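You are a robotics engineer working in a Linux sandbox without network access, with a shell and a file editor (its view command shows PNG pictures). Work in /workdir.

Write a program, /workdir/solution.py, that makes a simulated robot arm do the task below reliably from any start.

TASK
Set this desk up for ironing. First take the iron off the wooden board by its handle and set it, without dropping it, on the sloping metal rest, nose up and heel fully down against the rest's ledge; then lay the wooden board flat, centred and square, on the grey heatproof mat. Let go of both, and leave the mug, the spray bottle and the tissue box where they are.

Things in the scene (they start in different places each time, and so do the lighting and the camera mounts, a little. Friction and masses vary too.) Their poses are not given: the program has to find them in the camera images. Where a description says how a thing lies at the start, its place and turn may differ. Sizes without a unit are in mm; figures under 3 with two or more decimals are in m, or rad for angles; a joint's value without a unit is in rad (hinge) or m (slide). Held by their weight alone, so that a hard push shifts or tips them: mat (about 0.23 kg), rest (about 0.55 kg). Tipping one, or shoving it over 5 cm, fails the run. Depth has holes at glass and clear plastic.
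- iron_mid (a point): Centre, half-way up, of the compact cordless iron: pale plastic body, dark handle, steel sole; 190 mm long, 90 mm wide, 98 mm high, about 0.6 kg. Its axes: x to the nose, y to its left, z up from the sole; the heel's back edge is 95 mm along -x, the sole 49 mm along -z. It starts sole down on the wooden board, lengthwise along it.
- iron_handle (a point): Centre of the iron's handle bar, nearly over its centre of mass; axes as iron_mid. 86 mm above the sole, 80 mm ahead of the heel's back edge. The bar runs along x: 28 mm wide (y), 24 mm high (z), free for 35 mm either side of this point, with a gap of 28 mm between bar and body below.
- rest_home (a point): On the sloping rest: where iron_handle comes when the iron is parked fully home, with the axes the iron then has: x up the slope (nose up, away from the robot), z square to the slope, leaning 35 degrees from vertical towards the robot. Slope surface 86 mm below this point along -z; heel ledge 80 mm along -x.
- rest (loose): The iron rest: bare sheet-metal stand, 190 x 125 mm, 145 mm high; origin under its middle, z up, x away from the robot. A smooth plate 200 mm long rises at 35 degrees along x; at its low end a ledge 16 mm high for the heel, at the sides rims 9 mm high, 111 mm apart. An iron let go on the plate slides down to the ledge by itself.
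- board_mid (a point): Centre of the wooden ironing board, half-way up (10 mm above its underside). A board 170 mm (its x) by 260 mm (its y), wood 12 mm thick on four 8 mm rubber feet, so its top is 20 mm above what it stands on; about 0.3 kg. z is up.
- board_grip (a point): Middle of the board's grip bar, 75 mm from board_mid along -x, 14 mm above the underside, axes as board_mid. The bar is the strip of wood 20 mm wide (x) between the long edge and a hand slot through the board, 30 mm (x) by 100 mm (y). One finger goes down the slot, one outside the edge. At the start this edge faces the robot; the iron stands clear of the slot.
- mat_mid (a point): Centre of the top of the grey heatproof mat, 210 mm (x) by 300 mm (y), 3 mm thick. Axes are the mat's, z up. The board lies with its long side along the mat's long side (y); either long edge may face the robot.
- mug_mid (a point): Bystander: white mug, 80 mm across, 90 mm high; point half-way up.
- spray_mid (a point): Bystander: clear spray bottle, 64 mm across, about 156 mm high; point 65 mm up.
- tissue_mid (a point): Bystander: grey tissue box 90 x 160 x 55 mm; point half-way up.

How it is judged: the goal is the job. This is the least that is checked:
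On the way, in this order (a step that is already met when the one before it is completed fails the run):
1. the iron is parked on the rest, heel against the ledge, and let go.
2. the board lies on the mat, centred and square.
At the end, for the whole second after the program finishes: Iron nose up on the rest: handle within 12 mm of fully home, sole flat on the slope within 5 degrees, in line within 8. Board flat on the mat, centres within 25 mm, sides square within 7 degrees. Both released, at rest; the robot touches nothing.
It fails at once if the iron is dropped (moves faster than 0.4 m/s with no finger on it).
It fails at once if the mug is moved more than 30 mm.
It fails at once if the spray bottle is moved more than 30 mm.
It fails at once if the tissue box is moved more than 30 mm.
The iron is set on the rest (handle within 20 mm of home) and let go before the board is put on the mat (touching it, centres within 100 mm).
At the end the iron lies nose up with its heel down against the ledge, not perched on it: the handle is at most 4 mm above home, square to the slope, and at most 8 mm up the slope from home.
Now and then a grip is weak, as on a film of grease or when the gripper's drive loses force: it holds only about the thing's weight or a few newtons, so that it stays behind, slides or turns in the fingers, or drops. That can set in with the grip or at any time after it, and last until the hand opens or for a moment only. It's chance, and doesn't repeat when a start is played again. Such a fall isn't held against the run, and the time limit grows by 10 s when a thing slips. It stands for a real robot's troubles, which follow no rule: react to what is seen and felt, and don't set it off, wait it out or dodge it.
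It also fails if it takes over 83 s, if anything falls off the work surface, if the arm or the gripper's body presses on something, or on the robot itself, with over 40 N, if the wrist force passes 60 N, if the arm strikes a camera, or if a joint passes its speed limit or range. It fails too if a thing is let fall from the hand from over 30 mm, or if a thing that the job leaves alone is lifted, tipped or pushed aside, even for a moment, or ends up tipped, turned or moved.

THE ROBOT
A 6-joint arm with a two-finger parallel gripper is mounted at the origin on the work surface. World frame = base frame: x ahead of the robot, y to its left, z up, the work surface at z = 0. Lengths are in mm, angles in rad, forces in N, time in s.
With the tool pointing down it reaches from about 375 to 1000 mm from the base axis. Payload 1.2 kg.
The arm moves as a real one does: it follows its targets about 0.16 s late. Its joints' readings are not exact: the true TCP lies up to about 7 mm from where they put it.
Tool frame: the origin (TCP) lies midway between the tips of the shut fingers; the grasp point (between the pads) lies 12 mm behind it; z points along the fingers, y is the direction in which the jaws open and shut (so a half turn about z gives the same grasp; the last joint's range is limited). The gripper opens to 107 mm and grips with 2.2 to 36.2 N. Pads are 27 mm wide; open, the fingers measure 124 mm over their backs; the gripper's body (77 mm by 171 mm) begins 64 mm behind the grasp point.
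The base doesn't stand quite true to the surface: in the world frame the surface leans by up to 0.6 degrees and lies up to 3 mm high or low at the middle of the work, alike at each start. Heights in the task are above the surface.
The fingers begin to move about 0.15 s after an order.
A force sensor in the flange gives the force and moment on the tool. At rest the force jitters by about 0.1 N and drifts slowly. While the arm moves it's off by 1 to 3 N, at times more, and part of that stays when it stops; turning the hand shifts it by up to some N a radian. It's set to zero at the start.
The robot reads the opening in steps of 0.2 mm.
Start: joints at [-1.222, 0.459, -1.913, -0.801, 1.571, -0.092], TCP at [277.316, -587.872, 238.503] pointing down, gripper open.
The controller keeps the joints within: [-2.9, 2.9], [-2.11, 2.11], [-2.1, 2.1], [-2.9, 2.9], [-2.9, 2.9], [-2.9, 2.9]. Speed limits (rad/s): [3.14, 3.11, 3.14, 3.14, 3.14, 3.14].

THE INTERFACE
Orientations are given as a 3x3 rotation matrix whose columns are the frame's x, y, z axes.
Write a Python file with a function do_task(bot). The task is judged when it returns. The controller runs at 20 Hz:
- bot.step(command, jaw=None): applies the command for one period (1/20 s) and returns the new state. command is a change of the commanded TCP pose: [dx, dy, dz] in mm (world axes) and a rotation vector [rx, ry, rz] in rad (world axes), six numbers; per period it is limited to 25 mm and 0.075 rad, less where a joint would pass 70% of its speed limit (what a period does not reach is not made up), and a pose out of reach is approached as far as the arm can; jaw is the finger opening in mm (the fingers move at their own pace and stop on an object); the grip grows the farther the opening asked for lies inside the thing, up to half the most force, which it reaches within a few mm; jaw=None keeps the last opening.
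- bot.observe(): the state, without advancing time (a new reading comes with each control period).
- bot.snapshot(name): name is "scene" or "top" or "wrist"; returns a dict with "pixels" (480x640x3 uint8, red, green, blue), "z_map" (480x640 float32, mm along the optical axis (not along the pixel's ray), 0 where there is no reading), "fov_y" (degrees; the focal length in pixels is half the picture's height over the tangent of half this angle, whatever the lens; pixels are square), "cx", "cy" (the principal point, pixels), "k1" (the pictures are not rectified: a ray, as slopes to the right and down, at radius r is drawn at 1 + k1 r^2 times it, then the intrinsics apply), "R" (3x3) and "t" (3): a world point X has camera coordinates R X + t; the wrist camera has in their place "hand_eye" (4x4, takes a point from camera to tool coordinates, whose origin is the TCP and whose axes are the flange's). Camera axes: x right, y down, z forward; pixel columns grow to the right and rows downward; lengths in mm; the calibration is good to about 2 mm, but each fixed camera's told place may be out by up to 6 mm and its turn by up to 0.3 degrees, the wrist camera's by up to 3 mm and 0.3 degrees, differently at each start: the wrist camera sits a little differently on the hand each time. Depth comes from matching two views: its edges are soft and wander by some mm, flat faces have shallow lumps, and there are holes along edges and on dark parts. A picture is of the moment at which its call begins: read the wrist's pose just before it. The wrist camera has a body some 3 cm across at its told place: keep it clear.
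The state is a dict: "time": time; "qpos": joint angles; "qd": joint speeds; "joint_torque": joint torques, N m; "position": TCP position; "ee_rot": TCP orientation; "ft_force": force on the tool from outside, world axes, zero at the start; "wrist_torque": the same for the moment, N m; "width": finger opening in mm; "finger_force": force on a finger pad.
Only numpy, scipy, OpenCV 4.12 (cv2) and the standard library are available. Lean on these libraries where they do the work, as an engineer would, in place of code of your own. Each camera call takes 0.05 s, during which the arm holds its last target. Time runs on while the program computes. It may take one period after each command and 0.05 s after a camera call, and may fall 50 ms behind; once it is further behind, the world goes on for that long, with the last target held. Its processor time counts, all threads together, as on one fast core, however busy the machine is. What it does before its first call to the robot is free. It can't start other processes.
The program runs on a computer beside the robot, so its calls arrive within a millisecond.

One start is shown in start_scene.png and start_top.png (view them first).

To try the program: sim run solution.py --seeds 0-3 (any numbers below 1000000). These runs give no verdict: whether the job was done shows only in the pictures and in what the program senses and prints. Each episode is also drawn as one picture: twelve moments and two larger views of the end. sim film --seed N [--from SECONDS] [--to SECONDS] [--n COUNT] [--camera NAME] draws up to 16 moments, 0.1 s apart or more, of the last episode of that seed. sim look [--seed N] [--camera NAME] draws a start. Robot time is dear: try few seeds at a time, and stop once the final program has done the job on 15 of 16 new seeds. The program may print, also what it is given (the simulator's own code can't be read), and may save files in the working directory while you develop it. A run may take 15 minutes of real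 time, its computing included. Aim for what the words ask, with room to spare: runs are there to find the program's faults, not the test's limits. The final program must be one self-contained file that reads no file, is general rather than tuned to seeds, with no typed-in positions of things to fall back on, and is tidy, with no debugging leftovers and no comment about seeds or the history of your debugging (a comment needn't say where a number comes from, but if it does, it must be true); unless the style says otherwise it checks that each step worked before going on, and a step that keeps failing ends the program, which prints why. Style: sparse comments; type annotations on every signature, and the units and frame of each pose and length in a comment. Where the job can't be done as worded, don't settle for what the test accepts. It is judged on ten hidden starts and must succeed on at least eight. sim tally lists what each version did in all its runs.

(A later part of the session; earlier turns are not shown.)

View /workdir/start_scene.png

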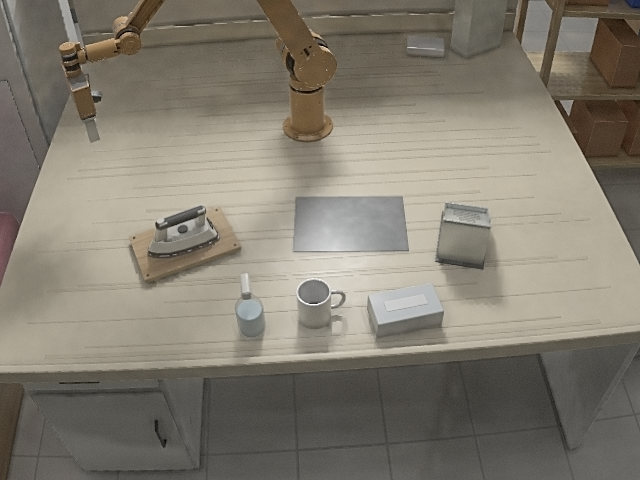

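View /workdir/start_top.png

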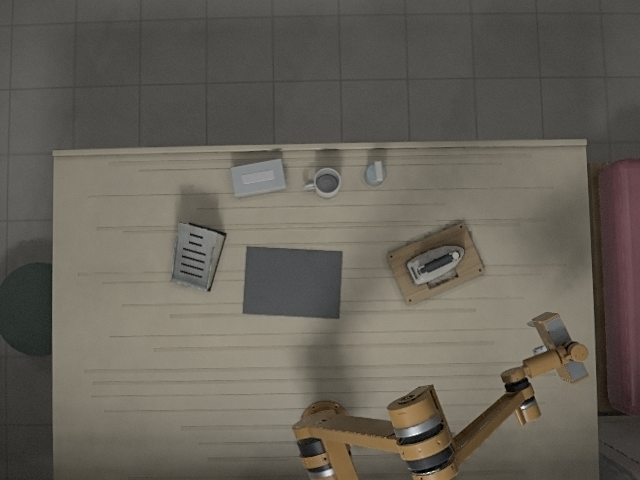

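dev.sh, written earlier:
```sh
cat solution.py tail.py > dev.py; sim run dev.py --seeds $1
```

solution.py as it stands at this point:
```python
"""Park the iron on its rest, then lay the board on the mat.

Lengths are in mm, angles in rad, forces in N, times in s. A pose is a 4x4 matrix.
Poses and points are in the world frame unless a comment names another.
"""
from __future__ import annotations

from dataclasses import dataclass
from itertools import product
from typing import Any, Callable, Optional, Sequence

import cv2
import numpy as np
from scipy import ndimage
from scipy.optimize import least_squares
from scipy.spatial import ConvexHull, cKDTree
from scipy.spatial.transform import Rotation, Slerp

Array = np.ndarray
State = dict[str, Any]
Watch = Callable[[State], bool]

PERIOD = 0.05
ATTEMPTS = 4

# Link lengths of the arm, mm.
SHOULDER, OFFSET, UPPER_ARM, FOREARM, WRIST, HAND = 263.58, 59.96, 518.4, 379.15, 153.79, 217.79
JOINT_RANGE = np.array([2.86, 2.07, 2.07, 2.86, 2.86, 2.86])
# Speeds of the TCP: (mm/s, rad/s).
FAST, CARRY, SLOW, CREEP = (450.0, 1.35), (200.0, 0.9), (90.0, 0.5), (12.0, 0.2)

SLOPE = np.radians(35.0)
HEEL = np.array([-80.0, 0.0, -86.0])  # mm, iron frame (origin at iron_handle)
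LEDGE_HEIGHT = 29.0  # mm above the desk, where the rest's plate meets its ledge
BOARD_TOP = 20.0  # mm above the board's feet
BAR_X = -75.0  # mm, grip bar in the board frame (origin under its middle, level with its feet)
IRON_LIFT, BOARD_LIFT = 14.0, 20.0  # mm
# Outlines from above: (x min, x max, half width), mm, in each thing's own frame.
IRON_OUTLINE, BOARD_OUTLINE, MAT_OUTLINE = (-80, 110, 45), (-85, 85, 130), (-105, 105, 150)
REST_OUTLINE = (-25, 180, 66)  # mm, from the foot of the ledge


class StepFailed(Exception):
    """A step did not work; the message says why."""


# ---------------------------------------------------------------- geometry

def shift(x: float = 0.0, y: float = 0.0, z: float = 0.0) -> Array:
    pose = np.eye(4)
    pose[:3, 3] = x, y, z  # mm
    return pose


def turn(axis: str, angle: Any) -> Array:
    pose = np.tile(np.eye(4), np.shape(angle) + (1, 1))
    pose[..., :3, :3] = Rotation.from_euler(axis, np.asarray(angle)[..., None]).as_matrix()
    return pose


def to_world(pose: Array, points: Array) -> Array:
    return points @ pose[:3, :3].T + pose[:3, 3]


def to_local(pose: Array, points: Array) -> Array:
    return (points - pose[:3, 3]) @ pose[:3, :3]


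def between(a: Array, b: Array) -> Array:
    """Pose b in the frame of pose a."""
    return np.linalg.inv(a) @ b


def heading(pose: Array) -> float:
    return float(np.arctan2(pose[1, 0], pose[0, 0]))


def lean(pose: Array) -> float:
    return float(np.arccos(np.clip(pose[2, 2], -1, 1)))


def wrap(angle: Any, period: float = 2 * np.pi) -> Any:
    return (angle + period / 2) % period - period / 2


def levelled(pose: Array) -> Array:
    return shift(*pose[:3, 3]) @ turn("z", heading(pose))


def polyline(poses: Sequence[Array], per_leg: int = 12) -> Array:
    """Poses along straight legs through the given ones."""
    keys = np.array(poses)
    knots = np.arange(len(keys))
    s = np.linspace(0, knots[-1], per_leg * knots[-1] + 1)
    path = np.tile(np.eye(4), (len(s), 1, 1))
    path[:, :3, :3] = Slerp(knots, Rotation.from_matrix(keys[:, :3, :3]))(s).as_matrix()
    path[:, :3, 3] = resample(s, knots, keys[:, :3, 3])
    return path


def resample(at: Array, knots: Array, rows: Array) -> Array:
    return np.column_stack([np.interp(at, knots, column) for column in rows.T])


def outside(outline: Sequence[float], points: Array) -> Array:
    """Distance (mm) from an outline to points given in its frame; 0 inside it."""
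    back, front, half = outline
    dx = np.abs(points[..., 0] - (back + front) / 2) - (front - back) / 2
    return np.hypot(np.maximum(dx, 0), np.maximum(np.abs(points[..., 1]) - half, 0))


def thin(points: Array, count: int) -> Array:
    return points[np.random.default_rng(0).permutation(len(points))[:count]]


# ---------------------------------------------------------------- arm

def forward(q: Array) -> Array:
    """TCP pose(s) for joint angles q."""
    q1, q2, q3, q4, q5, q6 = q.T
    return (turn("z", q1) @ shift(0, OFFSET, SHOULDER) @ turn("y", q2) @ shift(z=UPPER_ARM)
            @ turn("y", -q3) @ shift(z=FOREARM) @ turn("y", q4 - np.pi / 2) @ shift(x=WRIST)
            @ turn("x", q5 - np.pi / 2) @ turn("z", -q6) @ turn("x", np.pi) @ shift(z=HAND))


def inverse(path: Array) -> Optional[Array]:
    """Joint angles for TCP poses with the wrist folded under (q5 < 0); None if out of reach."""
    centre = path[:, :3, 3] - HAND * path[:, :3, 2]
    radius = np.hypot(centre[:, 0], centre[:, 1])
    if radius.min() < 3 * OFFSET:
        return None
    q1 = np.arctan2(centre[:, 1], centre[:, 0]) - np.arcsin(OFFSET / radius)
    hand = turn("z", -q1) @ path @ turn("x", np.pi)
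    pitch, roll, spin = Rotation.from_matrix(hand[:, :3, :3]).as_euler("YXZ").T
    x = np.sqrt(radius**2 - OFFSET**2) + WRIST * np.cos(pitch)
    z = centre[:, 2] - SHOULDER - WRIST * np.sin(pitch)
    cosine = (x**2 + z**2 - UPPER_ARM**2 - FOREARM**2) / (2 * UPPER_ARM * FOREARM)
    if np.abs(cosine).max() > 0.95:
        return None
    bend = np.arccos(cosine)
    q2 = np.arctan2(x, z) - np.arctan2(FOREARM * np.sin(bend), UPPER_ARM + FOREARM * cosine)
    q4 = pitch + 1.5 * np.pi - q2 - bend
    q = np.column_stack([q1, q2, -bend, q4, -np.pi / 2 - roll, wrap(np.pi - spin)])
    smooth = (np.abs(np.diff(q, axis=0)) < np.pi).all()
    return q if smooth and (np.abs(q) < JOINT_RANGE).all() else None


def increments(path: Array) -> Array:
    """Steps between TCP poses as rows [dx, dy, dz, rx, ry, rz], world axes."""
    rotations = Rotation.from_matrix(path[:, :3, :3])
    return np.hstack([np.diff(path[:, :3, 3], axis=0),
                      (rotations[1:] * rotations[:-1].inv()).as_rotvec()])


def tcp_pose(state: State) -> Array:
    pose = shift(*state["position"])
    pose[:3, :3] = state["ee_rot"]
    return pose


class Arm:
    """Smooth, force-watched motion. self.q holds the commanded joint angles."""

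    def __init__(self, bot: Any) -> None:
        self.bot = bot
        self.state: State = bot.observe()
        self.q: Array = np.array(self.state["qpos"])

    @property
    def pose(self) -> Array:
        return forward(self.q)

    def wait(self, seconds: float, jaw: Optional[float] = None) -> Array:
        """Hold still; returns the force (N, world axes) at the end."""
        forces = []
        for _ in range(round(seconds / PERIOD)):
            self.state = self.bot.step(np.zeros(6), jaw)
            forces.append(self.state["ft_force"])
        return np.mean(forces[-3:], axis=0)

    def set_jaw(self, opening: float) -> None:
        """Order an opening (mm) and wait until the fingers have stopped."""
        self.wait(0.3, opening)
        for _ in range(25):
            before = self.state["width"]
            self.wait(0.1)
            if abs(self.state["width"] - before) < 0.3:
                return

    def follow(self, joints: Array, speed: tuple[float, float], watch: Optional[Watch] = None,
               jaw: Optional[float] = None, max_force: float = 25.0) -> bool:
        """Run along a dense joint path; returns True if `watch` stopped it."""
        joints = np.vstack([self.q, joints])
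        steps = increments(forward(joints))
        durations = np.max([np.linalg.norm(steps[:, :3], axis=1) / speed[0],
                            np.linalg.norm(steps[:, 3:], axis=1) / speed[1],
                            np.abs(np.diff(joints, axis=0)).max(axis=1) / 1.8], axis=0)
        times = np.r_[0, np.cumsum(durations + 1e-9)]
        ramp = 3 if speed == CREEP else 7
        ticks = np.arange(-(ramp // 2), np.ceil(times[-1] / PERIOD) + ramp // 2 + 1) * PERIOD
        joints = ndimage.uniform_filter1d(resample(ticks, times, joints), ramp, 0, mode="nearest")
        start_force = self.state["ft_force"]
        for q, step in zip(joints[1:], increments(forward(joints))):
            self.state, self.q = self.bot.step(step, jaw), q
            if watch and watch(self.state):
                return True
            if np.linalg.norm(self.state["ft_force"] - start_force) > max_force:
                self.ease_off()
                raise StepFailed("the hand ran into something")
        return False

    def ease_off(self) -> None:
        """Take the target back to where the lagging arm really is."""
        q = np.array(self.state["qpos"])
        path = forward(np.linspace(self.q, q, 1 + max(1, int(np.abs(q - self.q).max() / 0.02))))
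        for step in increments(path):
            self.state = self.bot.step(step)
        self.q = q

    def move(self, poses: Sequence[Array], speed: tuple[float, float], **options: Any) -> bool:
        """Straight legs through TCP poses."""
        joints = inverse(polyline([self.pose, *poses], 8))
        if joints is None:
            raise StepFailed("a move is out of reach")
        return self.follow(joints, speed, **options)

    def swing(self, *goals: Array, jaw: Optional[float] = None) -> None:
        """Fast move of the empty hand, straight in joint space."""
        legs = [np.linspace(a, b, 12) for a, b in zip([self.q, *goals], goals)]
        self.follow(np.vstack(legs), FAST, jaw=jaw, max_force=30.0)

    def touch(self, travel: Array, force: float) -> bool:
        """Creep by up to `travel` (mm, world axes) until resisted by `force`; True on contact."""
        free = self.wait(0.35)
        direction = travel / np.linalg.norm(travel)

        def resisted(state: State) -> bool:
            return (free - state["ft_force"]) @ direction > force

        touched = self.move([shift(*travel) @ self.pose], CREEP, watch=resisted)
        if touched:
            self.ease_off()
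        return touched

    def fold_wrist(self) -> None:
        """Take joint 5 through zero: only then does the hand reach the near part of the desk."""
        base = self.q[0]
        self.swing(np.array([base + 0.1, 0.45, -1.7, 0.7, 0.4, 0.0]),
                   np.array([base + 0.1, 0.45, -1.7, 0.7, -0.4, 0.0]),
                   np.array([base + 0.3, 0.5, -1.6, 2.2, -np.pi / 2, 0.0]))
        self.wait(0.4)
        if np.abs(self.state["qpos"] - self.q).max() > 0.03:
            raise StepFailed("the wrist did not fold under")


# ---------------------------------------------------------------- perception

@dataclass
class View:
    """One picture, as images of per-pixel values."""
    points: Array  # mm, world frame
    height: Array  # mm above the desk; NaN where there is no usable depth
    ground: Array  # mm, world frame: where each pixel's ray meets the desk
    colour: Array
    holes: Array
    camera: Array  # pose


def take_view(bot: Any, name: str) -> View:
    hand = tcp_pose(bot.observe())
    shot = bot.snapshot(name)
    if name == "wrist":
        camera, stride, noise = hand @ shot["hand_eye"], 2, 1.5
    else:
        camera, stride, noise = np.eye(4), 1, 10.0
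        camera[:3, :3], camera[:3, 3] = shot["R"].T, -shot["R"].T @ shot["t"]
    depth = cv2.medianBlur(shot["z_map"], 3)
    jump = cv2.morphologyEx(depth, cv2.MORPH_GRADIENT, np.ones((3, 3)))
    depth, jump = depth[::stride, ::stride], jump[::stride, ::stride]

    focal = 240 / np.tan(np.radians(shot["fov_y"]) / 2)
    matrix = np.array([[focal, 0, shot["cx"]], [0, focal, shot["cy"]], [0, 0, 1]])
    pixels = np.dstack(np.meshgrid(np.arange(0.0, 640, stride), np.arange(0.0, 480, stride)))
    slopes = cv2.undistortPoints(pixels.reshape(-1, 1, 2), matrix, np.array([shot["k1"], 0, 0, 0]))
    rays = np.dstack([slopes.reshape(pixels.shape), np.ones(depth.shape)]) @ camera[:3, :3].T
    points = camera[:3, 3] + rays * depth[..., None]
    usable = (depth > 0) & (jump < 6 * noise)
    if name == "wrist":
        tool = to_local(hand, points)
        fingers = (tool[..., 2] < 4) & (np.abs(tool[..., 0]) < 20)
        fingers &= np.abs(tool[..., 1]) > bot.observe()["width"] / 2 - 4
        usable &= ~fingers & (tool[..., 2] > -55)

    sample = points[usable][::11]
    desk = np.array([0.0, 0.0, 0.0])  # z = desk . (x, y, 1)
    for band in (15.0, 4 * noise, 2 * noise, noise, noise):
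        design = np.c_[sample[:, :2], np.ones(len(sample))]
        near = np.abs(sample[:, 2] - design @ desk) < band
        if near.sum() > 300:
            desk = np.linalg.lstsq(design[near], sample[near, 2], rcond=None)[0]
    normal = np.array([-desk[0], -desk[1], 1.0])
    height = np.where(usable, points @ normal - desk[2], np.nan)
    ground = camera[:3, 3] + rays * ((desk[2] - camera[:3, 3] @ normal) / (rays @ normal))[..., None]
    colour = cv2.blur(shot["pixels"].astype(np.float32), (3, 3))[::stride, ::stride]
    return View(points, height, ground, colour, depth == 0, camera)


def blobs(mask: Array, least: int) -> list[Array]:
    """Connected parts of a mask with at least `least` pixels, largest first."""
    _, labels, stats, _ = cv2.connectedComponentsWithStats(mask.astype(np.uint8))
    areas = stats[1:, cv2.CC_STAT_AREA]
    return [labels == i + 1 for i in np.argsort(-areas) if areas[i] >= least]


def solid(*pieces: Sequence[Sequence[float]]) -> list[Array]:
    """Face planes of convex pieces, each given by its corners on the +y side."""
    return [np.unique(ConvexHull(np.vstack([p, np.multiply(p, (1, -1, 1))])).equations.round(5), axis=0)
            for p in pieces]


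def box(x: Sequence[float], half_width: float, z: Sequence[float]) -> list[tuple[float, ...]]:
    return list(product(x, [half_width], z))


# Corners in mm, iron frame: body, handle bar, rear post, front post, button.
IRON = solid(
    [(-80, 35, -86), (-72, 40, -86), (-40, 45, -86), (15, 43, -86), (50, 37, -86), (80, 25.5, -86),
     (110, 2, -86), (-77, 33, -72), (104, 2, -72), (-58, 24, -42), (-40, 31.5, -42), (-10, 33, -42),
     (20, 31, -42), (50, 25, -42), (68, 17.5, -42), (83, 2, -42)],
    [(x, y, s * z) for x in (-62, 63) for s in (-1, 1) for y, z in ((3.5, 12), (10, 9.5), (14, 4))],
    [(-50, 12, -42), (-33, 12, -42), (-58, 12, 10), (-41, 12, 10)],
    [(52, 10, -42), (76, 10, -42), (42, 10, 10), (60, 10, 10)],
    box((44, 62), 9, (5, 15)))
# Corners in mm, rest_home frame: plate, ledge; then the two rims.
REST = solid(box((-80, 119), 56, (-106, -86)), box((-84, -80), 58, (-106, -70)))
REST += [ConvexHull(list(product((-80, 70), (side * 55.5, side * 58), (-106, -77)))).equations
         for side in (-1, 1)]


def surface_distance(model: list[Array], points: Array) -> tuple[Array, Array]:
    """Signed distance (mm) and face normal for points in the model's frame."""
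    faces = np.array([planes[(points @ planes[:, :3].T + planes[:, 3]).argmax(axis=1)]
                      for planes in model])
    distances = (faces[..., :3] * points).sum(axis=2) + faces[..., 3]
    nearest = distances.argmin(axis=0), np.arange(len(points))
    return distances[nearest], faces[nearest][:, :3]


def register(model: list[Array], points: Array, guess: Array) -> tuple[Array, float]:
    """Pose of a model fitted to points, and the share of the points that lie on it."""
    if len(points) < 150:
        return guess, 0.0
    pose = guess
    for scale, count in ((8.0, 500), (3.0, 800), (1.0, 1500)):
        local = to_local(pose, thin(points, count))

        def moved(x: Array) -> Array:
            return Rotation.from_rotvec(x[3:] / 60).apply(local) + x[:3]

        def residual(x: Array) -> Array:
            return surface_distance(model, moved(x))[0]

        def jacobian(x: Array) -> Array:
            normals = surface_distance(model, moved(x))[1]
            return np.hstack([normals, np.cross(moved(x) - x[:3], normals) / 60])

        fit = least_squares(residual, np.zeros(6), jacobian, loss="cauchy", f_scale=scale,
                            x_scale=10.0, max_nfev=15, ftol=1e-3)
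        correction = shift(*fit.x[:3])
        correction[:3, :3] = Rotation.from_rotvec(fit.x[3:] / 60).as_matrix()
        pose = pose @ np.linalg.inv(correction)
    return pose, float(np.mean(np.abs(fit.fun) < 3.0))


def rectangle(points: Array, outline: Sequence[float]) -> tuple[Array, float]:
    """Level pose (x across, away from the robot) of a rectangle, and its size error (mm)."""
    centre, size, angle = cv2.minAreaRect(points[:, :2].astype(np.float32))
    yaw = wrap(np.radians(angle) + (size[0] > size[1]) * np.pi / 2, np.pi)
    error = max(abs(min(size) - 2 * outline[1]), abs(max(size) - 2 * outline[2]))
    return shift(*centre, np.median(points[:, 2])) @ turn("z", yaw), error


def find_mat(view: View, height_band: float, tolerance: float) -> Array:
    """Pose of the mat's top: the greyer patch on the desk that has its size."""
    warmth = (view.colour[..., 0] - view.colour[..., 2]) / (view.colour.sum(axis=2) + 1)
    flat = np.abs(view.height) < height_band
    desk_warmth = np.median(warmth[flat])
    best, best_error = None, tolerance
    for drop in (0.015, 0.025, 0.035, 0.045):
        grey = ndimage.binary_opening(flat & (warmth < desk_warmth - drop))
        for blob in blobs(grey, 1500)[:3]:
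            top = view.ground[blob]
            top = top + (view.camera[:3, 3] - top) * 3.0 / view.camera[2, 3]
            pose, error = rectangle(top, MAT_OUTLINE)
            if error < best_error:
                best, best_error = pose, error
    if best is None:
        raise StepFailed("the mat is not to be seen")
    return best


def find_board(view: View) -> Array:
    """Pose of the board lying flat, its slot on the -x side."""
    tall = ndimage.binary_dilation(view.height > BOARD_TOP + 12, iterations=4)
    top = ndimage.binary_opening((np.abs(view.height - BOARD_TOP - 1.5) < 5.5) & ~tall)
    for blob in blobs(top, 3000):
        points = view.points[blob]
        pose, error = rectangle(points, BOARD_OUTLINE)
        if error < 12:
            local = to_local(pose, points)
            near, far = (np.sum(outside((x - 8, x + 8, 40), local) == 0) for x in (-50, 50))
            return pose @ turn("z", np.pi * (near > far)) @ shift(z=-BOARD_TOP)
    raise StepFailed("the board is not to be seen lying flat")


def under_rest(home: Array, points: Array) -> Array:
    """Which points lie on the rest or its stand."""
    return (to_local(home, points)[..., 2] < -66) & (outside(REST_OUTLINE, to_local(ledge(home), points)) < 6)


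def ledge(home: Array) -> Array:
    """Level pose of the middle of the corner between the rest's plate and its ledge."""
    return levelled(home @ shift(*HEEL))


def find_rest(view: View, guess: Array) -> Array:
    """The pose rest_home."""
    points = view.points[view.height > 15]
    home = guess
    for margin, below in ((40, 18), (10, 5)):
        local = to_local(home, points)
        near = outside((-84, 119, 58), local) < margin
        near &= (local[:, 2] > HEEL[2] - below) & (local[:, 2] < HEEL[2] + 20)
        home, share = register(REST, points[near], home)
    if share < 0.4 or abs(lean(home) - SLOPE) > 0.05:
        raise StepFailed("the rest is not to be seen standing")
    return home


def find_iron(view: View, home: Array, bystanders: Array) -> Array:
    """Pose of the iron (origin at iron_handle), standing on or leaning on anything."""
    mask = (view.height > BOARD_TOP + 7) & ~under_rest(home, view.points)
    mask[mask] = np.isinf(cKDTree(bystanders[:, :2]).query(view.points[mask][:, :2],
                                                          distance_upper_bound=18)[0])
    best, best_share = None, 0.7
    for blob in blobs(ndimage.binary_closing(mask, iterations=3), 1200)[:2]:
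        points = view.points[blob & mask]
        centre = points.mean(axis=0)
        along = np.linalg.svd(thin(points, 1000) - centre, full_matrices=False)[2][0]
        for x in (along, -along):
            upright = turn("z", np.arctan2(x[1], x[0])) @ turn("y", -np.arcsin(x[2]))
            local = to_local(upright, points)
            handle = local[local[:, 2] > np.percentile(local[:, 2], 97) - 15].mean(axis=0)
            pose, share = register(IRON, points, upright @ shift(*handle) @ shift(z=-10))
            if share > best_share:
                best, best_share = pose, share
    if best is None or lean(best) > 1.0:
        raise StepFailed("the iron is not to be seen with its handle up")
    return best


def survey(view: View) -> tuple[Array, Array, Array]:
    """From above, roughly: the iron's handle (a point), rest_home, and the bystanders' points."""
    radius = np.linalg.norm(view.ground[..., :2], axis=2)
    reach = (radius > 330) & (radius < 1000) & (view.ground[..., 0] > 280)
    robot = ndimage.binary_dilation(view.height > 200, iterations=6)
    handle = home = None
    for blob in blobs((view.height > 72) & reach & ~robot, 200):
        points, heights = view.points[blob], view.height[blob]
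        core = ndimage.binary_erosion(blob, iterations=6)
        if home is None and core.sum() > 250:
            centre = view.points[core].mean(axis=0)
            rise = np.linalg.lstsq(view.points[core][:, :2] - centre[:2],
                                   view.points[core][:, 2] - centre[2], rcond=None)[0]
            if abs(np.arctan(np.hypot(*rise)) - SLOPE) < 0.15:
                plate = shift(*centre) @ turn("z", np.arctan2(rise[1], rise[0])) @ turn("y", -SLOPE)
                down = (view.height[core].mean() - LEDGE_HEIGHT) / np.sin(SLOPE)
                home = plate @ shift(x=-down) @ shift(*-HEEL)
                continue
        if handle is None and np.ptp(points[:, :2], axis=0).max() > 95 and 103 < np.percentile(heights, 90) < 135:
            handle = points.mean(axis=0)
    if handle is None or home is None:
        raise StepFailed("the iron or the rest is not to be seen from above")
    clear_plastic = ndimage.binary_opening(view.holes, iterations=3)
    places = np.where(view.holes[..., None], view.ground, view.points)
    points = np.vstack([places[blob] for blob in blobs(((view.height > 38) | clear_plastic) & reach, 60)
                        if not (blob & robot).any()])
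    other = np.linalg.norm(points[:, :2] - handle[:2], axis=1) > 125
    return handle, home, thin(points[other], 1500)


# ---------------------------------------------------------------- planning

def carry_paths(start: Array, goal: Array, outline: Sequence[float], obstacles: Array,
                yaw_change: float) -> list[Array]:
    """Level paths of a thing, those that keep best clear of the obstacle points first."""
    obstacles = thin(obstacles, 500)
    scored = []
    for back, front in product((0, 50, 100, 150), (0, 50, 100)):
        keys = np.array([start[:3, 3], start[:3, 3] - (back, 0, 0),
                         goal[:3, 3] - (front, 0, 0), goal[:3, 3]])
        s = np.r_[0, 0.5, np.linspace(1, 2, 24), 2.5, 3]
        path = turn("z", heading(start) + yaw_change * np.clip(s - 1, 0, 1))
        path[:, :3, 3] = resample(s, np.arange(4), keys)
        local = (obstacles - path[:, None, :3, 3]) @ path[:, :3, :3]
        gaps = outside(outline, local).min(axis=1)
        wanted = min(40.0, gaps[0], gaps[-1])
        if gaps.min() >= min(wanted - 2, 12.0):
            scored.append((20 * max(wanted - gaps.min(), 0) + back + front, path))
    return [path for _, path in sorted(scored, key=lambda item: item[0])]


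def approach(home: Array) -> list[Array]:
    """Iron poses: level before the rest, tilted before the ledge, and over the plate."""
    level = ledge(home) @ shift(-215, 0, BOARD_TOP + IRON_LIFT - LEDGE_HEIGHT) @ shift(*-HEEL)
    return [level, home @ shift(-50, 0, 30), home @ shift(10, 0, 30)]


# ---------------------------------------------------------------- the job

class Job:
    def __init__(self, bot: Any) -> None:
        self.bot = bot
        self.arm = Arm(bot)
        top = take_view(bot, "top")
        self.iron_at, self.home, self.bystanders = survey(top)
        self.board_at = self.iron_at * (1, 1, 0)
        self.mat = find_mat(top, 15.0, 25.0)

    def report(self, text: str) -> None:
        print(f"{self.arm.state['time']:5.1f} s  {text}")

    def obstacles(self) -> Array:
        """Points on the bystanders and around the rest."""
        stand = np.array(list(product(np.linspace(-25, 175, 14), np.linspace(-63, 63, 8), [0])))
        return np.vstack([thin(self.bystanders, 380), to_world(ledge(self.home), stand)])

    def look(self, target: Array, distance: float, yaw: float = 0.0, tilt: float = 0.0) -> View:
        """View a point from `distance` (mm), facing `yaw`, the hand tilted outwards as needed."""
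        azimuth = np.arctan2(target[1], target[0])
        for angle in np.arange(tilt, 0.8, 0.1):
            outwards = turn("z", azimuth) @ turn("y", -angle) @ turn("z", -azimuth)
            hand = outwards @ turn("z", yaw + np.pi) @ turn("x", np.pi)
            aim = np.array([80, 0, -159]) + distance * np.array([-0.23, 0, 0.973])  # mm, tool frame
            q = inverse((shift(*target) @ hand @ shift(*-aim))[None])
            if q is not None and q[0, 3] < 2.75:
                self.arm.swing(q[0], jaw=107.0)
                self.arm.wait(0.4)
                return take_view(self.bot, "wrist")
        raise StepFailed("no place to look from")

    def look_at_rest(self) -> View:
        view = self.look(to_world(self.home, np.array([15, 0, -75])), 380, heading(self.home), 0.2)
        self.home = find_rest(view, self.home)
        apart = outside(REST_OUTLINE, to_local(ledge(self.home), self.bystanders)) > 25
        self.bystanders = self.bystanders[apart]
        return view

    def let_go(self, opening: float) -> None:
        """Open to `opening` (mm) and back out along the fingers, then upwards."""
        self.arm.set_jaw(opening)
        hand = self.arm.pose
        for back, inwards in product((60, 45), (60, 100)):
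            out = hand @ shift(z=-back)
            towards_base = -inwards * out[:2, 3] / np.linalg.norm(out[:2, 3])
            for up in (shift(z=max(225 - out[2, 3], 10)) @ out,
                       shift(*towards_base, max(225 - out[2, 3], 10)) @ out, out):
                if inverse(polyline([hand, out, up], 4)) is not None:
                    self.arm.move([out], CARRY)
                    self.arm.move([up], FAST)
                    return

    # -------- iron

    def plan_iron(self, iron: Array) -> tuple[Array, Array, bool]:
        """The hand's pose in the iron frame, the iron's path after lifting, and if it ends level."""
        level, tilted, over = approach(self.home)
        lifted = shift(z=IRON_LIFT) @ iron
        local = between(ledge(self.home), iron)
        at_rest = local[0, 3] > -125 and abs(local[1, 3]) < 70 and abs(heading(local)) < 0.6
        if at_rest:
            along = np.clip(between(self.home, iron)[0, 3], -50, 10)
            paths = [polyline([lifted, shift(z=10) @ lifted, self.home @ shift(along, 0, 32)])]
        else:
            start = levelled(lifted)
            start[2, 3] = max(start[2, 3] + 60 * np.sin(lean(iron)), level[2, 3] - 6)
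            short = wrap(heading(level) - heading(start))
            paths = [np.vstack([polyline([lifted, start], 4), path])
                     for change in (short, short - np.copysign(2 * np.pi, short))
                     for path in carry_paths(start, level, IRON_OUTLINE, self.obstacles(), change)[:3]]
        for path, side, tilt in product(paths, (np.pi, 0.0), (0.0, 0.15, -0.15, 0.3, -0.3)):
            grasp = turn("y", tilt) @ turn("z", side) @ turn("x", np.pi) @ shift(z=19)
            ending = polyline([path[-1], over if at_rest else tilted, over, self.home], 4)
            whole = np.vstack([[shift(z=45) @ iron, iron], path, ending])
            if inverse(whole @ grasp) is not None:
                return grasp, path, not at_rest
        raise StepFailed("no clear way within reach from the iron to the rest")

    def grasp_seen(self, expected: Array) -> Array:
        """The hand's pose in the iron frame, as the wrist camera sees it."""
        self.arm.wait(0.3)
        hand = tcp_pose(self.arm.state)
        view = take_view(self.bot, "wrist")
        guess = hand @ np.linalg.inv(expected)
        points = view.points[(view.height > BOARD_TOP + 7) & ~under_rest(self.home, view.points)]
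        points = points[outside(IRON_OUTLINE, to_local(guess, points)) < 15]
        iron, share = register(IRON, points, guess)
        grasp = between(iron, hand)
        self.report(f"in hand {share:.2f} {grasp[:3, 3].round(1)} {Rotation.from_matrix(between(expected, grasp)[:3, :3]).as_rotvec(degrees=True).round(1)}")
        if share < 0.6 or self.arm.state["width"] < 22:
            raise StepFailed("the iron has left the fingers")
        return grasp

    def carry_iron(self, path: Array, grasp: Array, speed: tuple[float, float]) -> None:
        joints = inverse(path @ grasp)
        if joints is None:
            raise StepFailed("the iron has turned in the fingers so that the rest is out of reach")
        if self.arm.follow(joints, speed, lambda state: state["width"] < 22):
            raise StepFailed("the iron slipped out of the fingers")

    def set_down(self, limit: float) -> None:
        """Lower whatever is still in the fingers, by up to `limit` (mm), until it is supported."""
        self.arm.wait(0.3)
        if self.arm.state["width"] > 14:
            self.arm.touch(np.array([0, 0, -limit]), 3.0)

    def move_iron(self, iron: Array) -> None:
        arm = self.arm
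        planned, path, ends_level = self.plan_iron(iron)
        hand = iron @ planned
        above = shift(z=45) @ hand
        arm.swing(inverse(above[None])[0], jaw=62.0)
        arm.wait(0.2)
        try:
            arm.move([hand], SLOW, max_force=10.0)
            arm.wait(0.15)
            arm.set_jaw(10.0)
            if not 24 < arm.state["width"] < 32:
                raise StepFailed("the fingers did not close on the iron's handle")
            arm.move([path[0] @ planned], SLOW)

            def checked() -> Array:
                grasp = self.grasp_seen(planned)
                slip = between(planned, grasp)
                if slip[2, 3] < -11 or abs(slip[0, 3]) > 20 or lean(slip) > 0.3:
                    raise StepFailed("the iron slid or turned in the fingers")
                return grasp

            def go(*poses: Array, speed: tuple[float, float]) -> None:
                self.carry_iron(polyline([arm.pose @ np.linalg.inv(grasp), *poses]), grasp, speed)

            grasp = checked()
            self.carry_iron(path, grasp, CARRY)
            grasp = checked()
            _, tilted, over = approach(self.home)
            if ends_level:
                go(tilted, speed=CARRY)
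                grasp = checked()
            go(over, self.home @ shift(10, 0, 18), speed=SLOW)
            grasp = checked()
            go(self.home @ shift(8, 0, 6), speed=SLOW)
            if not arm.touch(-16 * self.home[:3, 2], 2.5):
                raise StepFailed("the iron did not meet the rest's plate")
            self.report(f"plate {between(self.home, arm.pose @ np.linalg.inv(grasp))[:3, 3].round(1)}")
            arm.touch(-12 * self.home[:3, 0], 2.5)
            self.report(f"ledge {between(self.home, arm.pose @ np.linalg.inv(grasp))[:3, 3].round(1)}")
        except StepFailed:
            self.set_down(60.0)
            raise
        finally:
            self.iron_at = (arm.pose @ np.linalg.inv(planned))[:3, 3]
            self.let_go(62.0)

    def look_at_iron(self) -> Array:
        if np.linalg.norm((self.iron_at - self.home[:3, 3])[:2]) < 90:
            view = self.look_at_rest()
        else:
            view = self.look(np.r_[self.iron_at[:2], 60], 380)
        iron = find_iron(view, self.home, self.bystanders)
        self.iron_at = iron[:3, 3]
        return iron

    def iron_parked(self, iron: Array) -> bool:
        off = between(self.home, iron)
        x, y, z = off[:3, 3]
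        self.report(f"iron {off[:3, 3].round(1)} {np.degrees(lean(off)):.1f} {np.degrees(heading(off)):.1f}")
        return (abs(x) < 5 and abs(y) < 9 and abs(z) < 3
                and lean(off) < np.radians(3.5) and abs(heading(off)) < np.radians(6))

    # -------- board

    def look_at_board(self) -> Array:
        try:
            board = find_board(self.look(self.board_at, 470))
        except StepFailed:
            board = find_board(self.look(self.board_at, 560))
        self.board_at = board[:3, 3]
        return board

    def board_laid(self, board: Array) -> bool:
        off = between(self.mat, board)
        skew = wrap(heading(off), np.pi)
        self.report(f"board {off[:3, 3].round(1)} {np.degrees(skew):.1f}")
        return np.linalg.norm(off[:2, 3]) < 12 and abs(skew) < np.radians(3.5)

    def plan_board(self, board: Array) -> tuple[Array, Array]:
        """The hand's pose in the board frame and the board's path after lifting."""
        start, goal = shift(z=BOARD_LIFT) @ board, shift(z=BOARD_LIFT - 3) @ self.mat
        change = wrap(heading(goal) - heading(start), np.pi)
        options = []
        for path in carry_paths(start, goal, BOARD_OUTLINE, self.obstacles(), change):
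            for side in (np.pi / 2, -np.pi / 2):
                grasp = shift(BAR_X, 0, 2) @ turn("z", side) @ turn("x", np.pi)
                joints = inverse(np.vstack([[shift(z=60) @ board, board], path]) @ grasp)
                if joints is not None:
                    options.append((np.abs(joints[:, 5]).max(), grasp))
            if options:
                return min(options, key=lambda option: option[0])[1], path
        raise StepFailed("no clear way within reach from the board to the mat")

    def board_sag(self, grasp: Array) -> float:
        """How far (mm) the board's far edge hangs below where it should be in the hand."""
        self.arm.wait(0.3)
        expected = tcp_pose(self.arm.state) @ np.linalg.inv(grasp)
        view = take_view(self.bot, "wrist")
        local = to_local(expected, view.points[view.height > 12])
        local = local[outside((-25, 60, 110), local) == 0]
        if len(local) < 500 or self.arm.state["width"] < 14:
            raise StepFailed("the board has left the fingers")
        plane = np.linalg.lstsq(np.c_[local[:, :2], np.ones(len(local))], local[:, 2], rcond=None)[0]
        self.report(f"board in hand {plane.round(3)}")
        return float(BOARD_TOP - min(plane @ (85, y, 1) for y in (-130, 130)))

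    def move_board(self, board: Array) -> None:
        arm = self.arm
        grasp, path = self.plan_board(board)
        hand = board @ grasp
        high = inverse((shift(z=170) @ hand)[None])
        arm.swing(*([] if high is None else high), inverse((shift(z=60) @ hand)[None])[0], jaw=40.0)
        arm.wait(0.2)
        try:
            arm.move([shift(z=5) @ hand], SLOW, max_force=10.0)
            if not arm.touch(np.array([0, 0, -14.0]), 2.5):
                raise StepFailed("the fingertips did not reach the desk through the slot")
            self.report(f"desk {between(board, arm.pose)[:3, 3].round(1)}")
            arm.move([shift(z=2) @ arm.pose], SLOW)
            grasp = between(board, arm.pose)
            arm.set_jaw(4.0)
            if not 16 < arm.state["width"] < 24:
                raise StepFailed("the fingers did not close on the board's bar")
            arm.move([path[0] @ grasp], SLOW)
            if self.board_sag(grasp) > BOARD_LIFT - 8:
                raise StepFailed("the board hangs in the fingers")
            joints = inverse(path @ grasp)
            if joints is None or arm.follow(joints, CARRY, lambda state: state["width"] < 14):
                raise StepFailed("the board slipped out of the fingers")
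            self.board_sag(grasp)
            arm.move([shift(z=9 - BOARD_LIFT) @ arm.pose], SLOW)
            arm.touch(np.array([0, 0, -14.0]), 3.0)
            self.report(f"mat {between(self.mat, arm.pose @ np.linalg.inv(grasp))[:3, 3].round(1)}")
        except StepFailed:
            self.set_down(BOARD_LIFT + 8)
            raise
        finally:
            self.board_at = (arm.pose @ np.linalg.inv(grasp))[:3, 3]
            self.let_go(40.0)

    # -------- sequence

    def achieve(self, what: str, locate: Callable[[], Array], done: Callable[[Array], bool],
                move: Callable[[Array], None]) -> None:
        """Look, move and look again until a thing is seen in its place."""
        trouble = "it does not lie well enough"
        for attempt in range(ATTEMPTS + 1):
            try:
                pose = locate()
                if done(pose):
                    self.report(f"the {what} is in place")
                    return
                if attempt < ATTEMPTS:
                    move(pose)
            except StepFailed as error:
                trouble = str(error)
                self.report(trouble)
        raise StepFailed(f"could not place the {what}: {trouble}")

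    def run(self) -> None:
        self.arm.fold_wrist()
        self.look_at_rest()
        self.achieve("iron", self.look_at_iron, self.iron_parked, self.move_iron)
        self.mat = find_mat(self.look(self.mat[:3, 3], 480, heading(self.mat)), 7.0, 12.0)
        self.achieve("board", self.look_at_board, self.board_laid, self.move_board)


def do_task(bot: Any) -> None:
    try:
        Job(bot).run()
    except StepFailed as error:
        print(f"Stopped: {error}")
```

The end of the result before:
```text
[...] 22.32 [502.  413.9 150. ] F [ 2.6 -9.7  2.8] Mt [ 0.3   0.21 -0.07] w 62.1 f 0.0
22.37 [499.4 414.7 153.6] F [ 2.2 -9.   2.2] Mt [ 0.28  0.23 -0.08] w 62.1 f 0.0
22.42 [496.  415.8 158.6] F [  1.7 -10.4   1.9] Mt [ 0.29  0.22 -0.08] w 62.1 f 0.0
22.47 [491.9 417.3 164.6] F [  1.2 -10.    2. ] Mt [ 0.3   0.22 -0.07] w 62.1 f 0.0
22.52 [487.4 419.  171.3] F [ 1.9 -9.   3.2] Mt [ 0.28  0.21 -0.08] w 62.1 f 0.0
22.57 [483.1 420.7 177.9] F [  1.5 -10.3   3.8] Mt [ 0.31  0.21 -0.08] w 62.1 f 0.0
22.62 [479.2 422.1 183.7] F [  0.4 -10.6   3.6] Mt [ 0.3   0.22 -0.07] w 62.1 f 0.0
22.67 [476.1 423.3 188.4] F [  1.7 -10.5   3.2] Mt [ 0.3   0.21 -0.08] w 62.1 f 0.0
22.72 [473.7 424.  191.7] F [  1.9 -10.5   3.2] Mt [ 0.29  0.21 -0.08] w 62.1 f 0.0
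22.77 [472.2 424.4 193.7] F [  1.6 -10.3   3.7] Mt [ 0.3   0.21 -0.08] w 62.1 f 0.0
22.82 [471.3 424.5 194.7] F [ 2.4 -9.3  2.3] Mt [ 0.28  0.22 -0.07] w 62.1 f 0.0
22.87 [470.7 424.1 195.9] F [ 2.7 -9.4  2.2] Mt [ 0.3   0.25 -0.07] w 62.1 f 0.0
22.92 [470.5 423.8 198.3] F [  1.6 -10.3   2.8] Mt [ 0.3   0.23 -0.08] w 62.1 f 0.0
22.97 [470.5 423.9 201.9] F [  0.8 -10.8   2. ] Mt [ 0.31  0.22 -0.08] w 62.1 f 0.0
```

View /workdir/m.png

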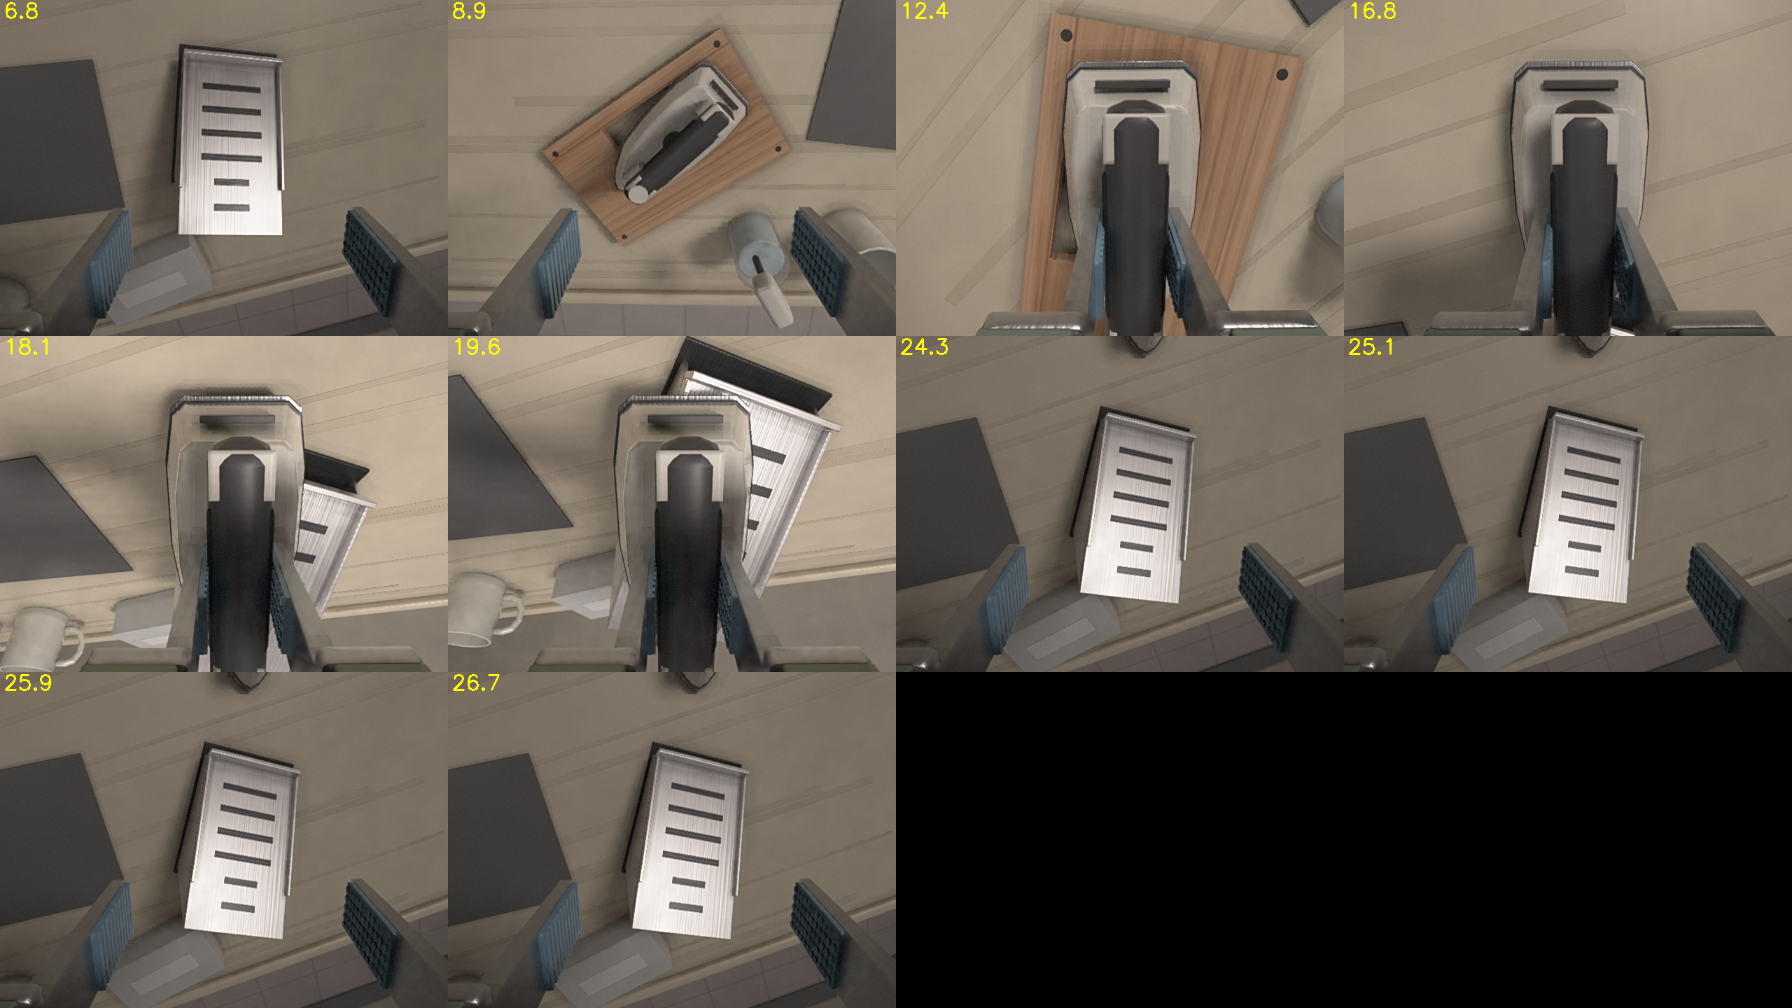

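```bash
cd /workdir; python3 - <<'E'
s=open('solution.py').read()
def rep(a,b,new):
    global s
    i=s.index(a);j=s.index(b,i);s=s[:i]+new+s[j:]
rep("def find_rest","def find_iron",'''def find_rest(view: View, guess: Array) -> Array:
    """The pose rest_home."""
    points = view.points[view.height > 15]
    for yaw in (0.0, 0.3, -0.3):
        home = shift(*guess[:3, 3]) @ turn("z", heading(guess) + yaw) @ turn("y", -SLOPE)
        for margin, below, above in ((40, 18, 14), (15, 6, 10), (6, 4, 18)):
            local = to_local(home, points)
            near = outside((-84, 119, 58), local) < margin
            near &= (local[:, 2] > HEEL[2] - below) & (local[:, 2] < HEEL[2] + above)
            home, share = register(REST, points[near], home)
        if share > 0.55 and abs(lean(home) - SLOPE) < 0.04:
            return home
    raise StepFailed("the rest is not to be seen standing")


''')
rep("def carry_paths","# ---------------------------------------------------------------- the job",'''def carry_paths(start: Array, goal: Array, outline: Sequence[float], obstacles: Array,
                yaw_change: float) -> list[Array]:
    """Level paths of a thing that keep clear of the obstacle points, the best first."""
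    scored = []
    for back, front in product((0, 40, 80, 130), (0, 30, 60, 100)):
        keys = np.array([start[:3, 3], start[:3, 3] - (back, 0, 0),
                         goal[:3, 3] - (front, 0, 0), goal[:3, 3]])
        s = np.r_[0, 0.5, np.linspace(1, 2, 40), 2.5, 3]
        path = turn("z", heading(start) + yaw_change * np.clip(s - 1, 0, 1))
        path[:, :3, 3] = resample(s, np.arange(4), keys)
        gaps = outside(outline, (obstacles - path[:, None, :3, 3]) @ path[:, :3, :3])
        given, least = np.minimum(gaps[0], gaps[-1]), gaps.min(axis=0)
        if (least >= np.minimum(given - 2, 15)).all():
            scored.append((20 * (np.minimum(given, 40) - least).max() + back + front, path))
    return [path for _, path in sorted(scored, key=lambda item: item[0])]


def approach(home: Array) -> list[Array]:
    """Iron poses: level before the rest, tilted there, before the ledge, and over the plate."""
    level = ledge(home) @ shift(-240, 0, BOARD_TOP + IRON_LIFT - LEDGE_HEIGHT) @ shift(*-HEEL)
    tilted = ledge(home) @ shift(-160, 0, -4) @ turn("y", -SLOPE) @ shift(*-HEEL)
    return [level, tilted, home @ shift(-50, 0, 30), home @ shift(12, 0, 30)]


''')
rep("    def plan_iron","    def iron_parked",'''    def plan_iron(self, iron: Array) -> tuple[Array, Array, bool]:
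        """The hand's pose in the iron frame, the iron's path, and whether that ends level."""
        level, *onwards = approach(self.home)
        lifted = shift(z=IRON_LIFT) @ iron
        local = between(ledge(self.home), iron)
        at_rest = local[0, 3] > -135 and abs(local[1, 3]) < 80 and abs(heading(local)) < 0.7
        if at_rest:
            onwards = onwards[-1:]
            along = np.clip(between(self.home, iron)[0, 3], -50, 12)
            paths = [polyline([lifted, shift(z=15) @ lifted, self.home @ shift(along, 0, 34)])]
        else:
            start = levelled(lifted)
            start[2, 3] = max(start[2, 3] + 60 * np.sin(lean(iron)), level[2, 3] - 6)
            short = wrap(heading(level) - heading(start))
            paths = [np.vstack([polyline([lifted, start], 4), path])
                     for change in (short, short - np.copysign(2 * np.pi, short))
                     for path in carry_paths(start, level, IRON_OUTLINE, self.obstacles(), change)[:2]]
        for path, side, tilt in product(paths, (np.pi, 0.0), (0.0, 0.15, -0.15, 0.3, -0.3)):
            grasp = turn("y", tilt) @ turn("z", side) @ turn("x", np.pi) @ shift(z=19)
            whole = np.vstack([[shift(z=45) @ iron, iron], path,
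                               polyline([path[-1], *onwards, self.home], 4)])
            if inverse(whole @ grasp, margin=0.03) is not None:
                return grasp, path, not at_rest
        raise StepFailed("no clear way within reach from the iron to the rest")

    def held(self) -> Array:
        """Pose of the thing in the hand."""
        return self.arm.pose @ np.linalg.inv(self.grasp)

    def see_iron_in_hand(self) -> bool:
        """Measure the grasp anew; returns whether the iron has kept its place in the fingers."""
        self.arm.wait(0.3)
        hand = tcp_pose(self.arm.state)
        view = take_view(self.bot, "wrist")
        guess = hand @ np.linalg.inv(self.grasp)
        points = view.points[(view.height > BOARD_TOP + 7) & ~under_rest(self.home, view.points)]
        iron, share = register(IRON, points[outside(IRON_OUTLINE, to_local(guess, points)) < 15], guess)
        if share < 0.6 or self.arm.state["width"] < 20:
            raise StepFailed("the iron has left the fingers")
        self.grasp = between(iron, hand)
        slip = between(guess, iron)
        self.report(f"in hand {share:.2f} {slip[:3, 3].round(1)} {Rotation.from_matrix(slip[:3, :3]).as_rotvec(degrees=True).round(1)}")
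        return slip[2, 3] > -4 and abs(slip[0, 3]) < 10 and abs(slip[2, 0]) < 0.09

    def check_iron(self) -> None:
        if not self.see_iron_in_hand():
            raise StepFailed("the iron slid or turned in the fingers")

    def carry(self, path: Array, speed: tuple[float, float], check: Callable[[], Any]) -> None:
        """Take the held thing along a path; stop and check it whenever the load changes."""
        joints = inverse(path @ self.grasp)
        if joints is None:
            raise StepFailed("the thing sits in the fingers so that its goal is out of reach")
        while len(joints) and self.arm.follow(joints, speed, self.arm.load_watch()):
            self.report("alarm")
            check()
            joints = joints[np.linalg.norm(joints - self.arm.q, axis=1).argmin() + 1:]

    def carry_via(self, poses: Sequence[Array], speed: tuple[float, float],
                  check: Callable[[], Any]) -> None:
        self.carry(polyline([self.held(), *poses]), speed, check)

    def set_down(self, limit: float) -> None:
        """Lower whatever is still in the fingers, by up to `limit` (mm), until it is supported."""
        self.arm.wait(0.3)
        if self.arm.state["width"] > 14:
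            self.arm.touch(np.array([0, 0, -limit]), 3.0, LOWER)

    def seat_iron(self) -> None:
        """From over the plate: lower the sole on to it, then the heel against the ledge."""
        arm, up_slope, normal = self.arm, self.home[:3, 0], self.home[:3, 2]
        self.see_iron_in_hand()
        self.carry_via([self.home @ shift(9, 0, 14)], SLOW, self.see_iron_in_hand)
        self.see_iron_in_hand()
        arm.move([self.home @ shift(7, 0, 11) @ self.grasp], SLOW)
        arm.touch(-18 * normal, 2.5)
        self.report(f"plate {between(self.home, self.held())[:3, 3].round(1)}")
        if between(self.home, self.held())[2, 3] > 5:
            self.see_iron_in_hand()
            if between(self.home, self.held())[2, 3] > 5:
                level, *onwards = approach(self.home)
                self.carry_via([*onwards[::-1], level], CARRY, self.see_iron_in_hand)
                self.rest_known = False
                raise StepFailed("the iron does not go down between the rest's rims")
        arm.move([shift(*0.7 * normal) @ arm.pose], SLOW)
        arm.touch(-10 * up_slope, 2.5)
        self.report(f"ledge {between(self.home, self.held())[:3, 3].round(1)}")

    def move_iron(self, iron: Array) -> None:
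        arm = self.arm
        self.grasp, path, ends_level = self.plan_iron(iron)
        _, tilted, before, over = approach(self.home)
        hand = iron @ self.grasp
        arm.swing(inverse((shift(z=45) @ hand)[None])[0], jaw=62.0)
        arm.wait(0.2)
        try:
            arm.move([hand], SLOW, max_force=10.0)
            arm.wait(0.15)
            arm.set_jaw(10.0)
            if not 24 < arm.state["width"] < 32:
                raise StepFailed("the fingers did not close on the iron's handle")
            arm.move([path[0] @ self.grasp], SLOW)
            self.check_iron()
            self.carry(path, CARRY, self.check_iron)
            self.check_iron()
            if ends_level:
                self.carry_via([tilted], CARRY, self.check_iron)
                self.check_iron()
            self.carry_via([before, over] if ends_level else [over], (130.0, 0.5), self.see_iron_in_hand)
            self.seat_iron()
        except StepFailed:
            self.set_down(60.0)
            raise
        finally:
            self.iron_at = self.held()[:3, 3]
            self.let_go(62.0)

    def look_at_iron(self) -> Array:
        """Find the iron; near the rest, measure that again too, as it may have been knocked."""
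        foot = ledge(self.home)
        near_rest = outside(REST_OUTLINE, to_local(foot, self.iron_at)) < 70
        if near_rest or not self.rest_known:
            view = self.look_at_rest()
            if near_rest:
                with suppress(StepFailed):
                    iron = find_iron(view, self.home, self.bystanders)
                    if abs(between(self.home, iron)[0, 3]) < 40:
                        return iron
        with suppress(StepFailed):
            return find_iron(self.look(np.r_[self.iron_at[:2], 60], 380), self.home, self.bystanders)
        inwards = np.r_[self.iron_at[0] - 80, self.iron_at[1], 40]
        return find_iron(self.look(inwards, 520), self.home, self.bystanders)

''')
rep("    def board_sag","    # -------- sequence",'''    def check_board(self) -> None:
        """See that the board is in the fingers and that its far edge does not hang."""
        self.arm.wait(0.3)
        expected = tcp_pose(self.arm.state) @ np.linalg.inv(self.grasp)
        view = take_view(self.bot, "wrist")
        local = to_local(expected, view.points[view.height > 12])
        local = local[outside((-25, 60, 110), local) == 0]
        if len(local) < 500 or self.arm.state["width"] < 14:
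            raise StepFailed("the board has left the fingers")
        top = np.linalg.lstsq(np.c_[local[:, :2], np.ones(len(local))], local[:, 2], rcond=None)[0]
        self.report(f"board in hand {top.round(3)}")
        if BOARD_TOP - min(top @ (85, y, 1) for y in (-130, 130)) > BOARD_LIFT - 7:
            raise StepFailed("the board slid or turned in the fingers")

    def move_board(self, board: Array) -> None:
        arm = self.arm
        self.grasp, path = self.plan_board(board)
        hand = board @ self.grasp
        high = inverse((shift(z=170) @ hand)[None])
        arm.swing(*([] if high is None else high), inverse((shift(z=60) @ hand)[None])[0], jaw=40.0)
        arm.wait(0.2)
        try:
            arm.move([shift(z=5) @ hand], SLOW, max_force=10.0)
            if not arm.touch(np.array([0, 0, -14.0]), 2.5):
                raise StepFailed("the fingertips did not reach the desk through the slot")
            self.report(f"desk {between(board, arm.pose)[:3, 3].round(1)}")
            arm.move([shift(z=2) @ arm.pose], SLOW)
            self.grasp = between(board, arm.pose)
            arm.set_jaw(4.0)
            if not 16 < arm.state["width"] < 24:
                raise StepFailed("the fingers did not close on the board's bar")
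            arm.move([path[0] @ self.grasp], SLOW)
            self.check_board()
            self.carry(path, CARRY, self.check_board)
            self.check_board()
            arm.move([shift(z=10 - BOARD_LIFT) @ arm.pose], SLOW)
            arm.touch(np.array([0, 0, -14.0]), 3.5)
            self.report(f"mat {between(self.mat, self.held())[:3, 3].round(1)}")
        except StepFailed:
            self.set_down(BOARD_LIFT + 8)
            raise
        finally:
            self.board_at = self.held()[:3, 3]
            self.let_go(40.0)

''')
s=s.replace("from dataclasses","from collections import deque\nfrom contextlib import suppress\nfrom dataclasses")
s=s.replace("FAST, CARRY, SLOW, CREEP = (450.0, 1.35), (200.0, 0.9), (90.0, 0.5), (12.0, 0.2)","FAST, CARRY, SLOW = (450.0, 1.35), (200.0, 0.9), (90.0, 0.5)\nLOWER, CREEP = (22.0, 0.2), (10.0, 0.2)")
s=s.replace("3 if speed == CREEP else 7","3 if speed in (LOWER, CREEP) else 7")
s=s.replace("def touch(self, travel: Array, force: float) -> bool:","def touch(self, travel: Array, force: float, speed: tuple[float, float] = CREEP) -> bool:").replace("@ self.pose], CREEP, watch","@ self.pose], speed, watch")
s=s.replace("def inverse(path: Array)","def inverse(path: Array, margin: float = 0.0)").replace("< JOINT_RANGE).all()","< JOINT_RANGE - margin).all()").replace("[2.86, 2.07, 2.07, 2.86, 2.86, 2.86]","[2.88, 2.08, 2.08, 2.88, 2.88, 2.88]")
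s=s.replace('''    def fold_wrist''','''    def load_watch(self) -> Watch:
        """Fires when the fingers close in, the grip fades or the load is lifted off the hand."""
        width, grip = self.state["width"], self.state["finger_force"]
        lift = deque([self.state["ft_force"][2]] * 10, maxlen=10)

        def changed(state: State) -> bool:
            lift.append(state["ft_force"][2])
            history = np.array(lift)
            return (abs(state["width"] - width) > 1.0 or state["finger_force"] < 0.7 * grip
                    or history[-3:].mean() - history[:5].mean() > 3.5)

        return changed

    def fold_wrist''')
s=s.replace('''        self.mat = find_mat(top, 15.0, 25.0)
''','''        self.mat = find_mat(top, 15.0, 25.0)
        self.rest_known = False
        self.grasp = np.eye(4)  # pose of the hand in the frame of the thing it holds
''').replace('''        apart = outside''','''        self.rest_known = True
        apart = outside''').replace("        self.look_at_rest()\n        self.achieve","        self.achieve")
open('solution.py','w').write(s)
E
sh dev.sh 0
```

```text
seed 0: ran (46.68 s, 0.53 s of it while the program computed)
  peaks (forces smoothed over 0.04 s; joint_speed as a share of its limit): {'wrist_N': 7.34, 'joint_speed': 0.44}
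  printed:
      9.1 s  iron [ 205.8 -580.5 -199.1] 35.8 -34.5
     12.7 s  in hand 0.97 [-0.2  1.3 -1.4] [-0.3  1.2  0.1]
     17.9 s  in hand 0.96 [-0.4 -0.1 -1.5] [-0.1  2.4  0.1]
     19.2 s  in hand 0.97 [ 0.2 -0.   0. ] [0.  0.2 0.1]
     21.2 s  in hand 0.97 [-0.   0.1 -0. ] [ 0.1  0.  -0.1]
     22.1 s  in hand 0.96 [-0.1 -0.   0. ] [ 0. -0. -0.]
     23.9 s  plate [ 7.2 -0.2  3.1]
     25.7 s  ledge [-2.8 -0.2  3.8]
     28.5 s  iron [ 0.7 -0.8 -0.1] 1.0 0.5
     28.5 s  the iron is in place
     31.5 s  board [ 132.5 -325.4   -5.6] 39.7
     35.6 s  desk [-75.   -0.1  -1.9]
     37.2 s  board in hand [-0.018  0.002 15.331]
     40.0 s  board in hand [-0.017  0.002 15.353]
     41.4 s  mat [ 0.1 -0.1  4.4]
     45.3 s  board [ 4.3  2.4 -0.3] -0.0
     45.3 s  the board is in place
    data/r_7645.pkl
seed 0 drawn, picture: /workdir/pics/film_21_0.png
1 run
```

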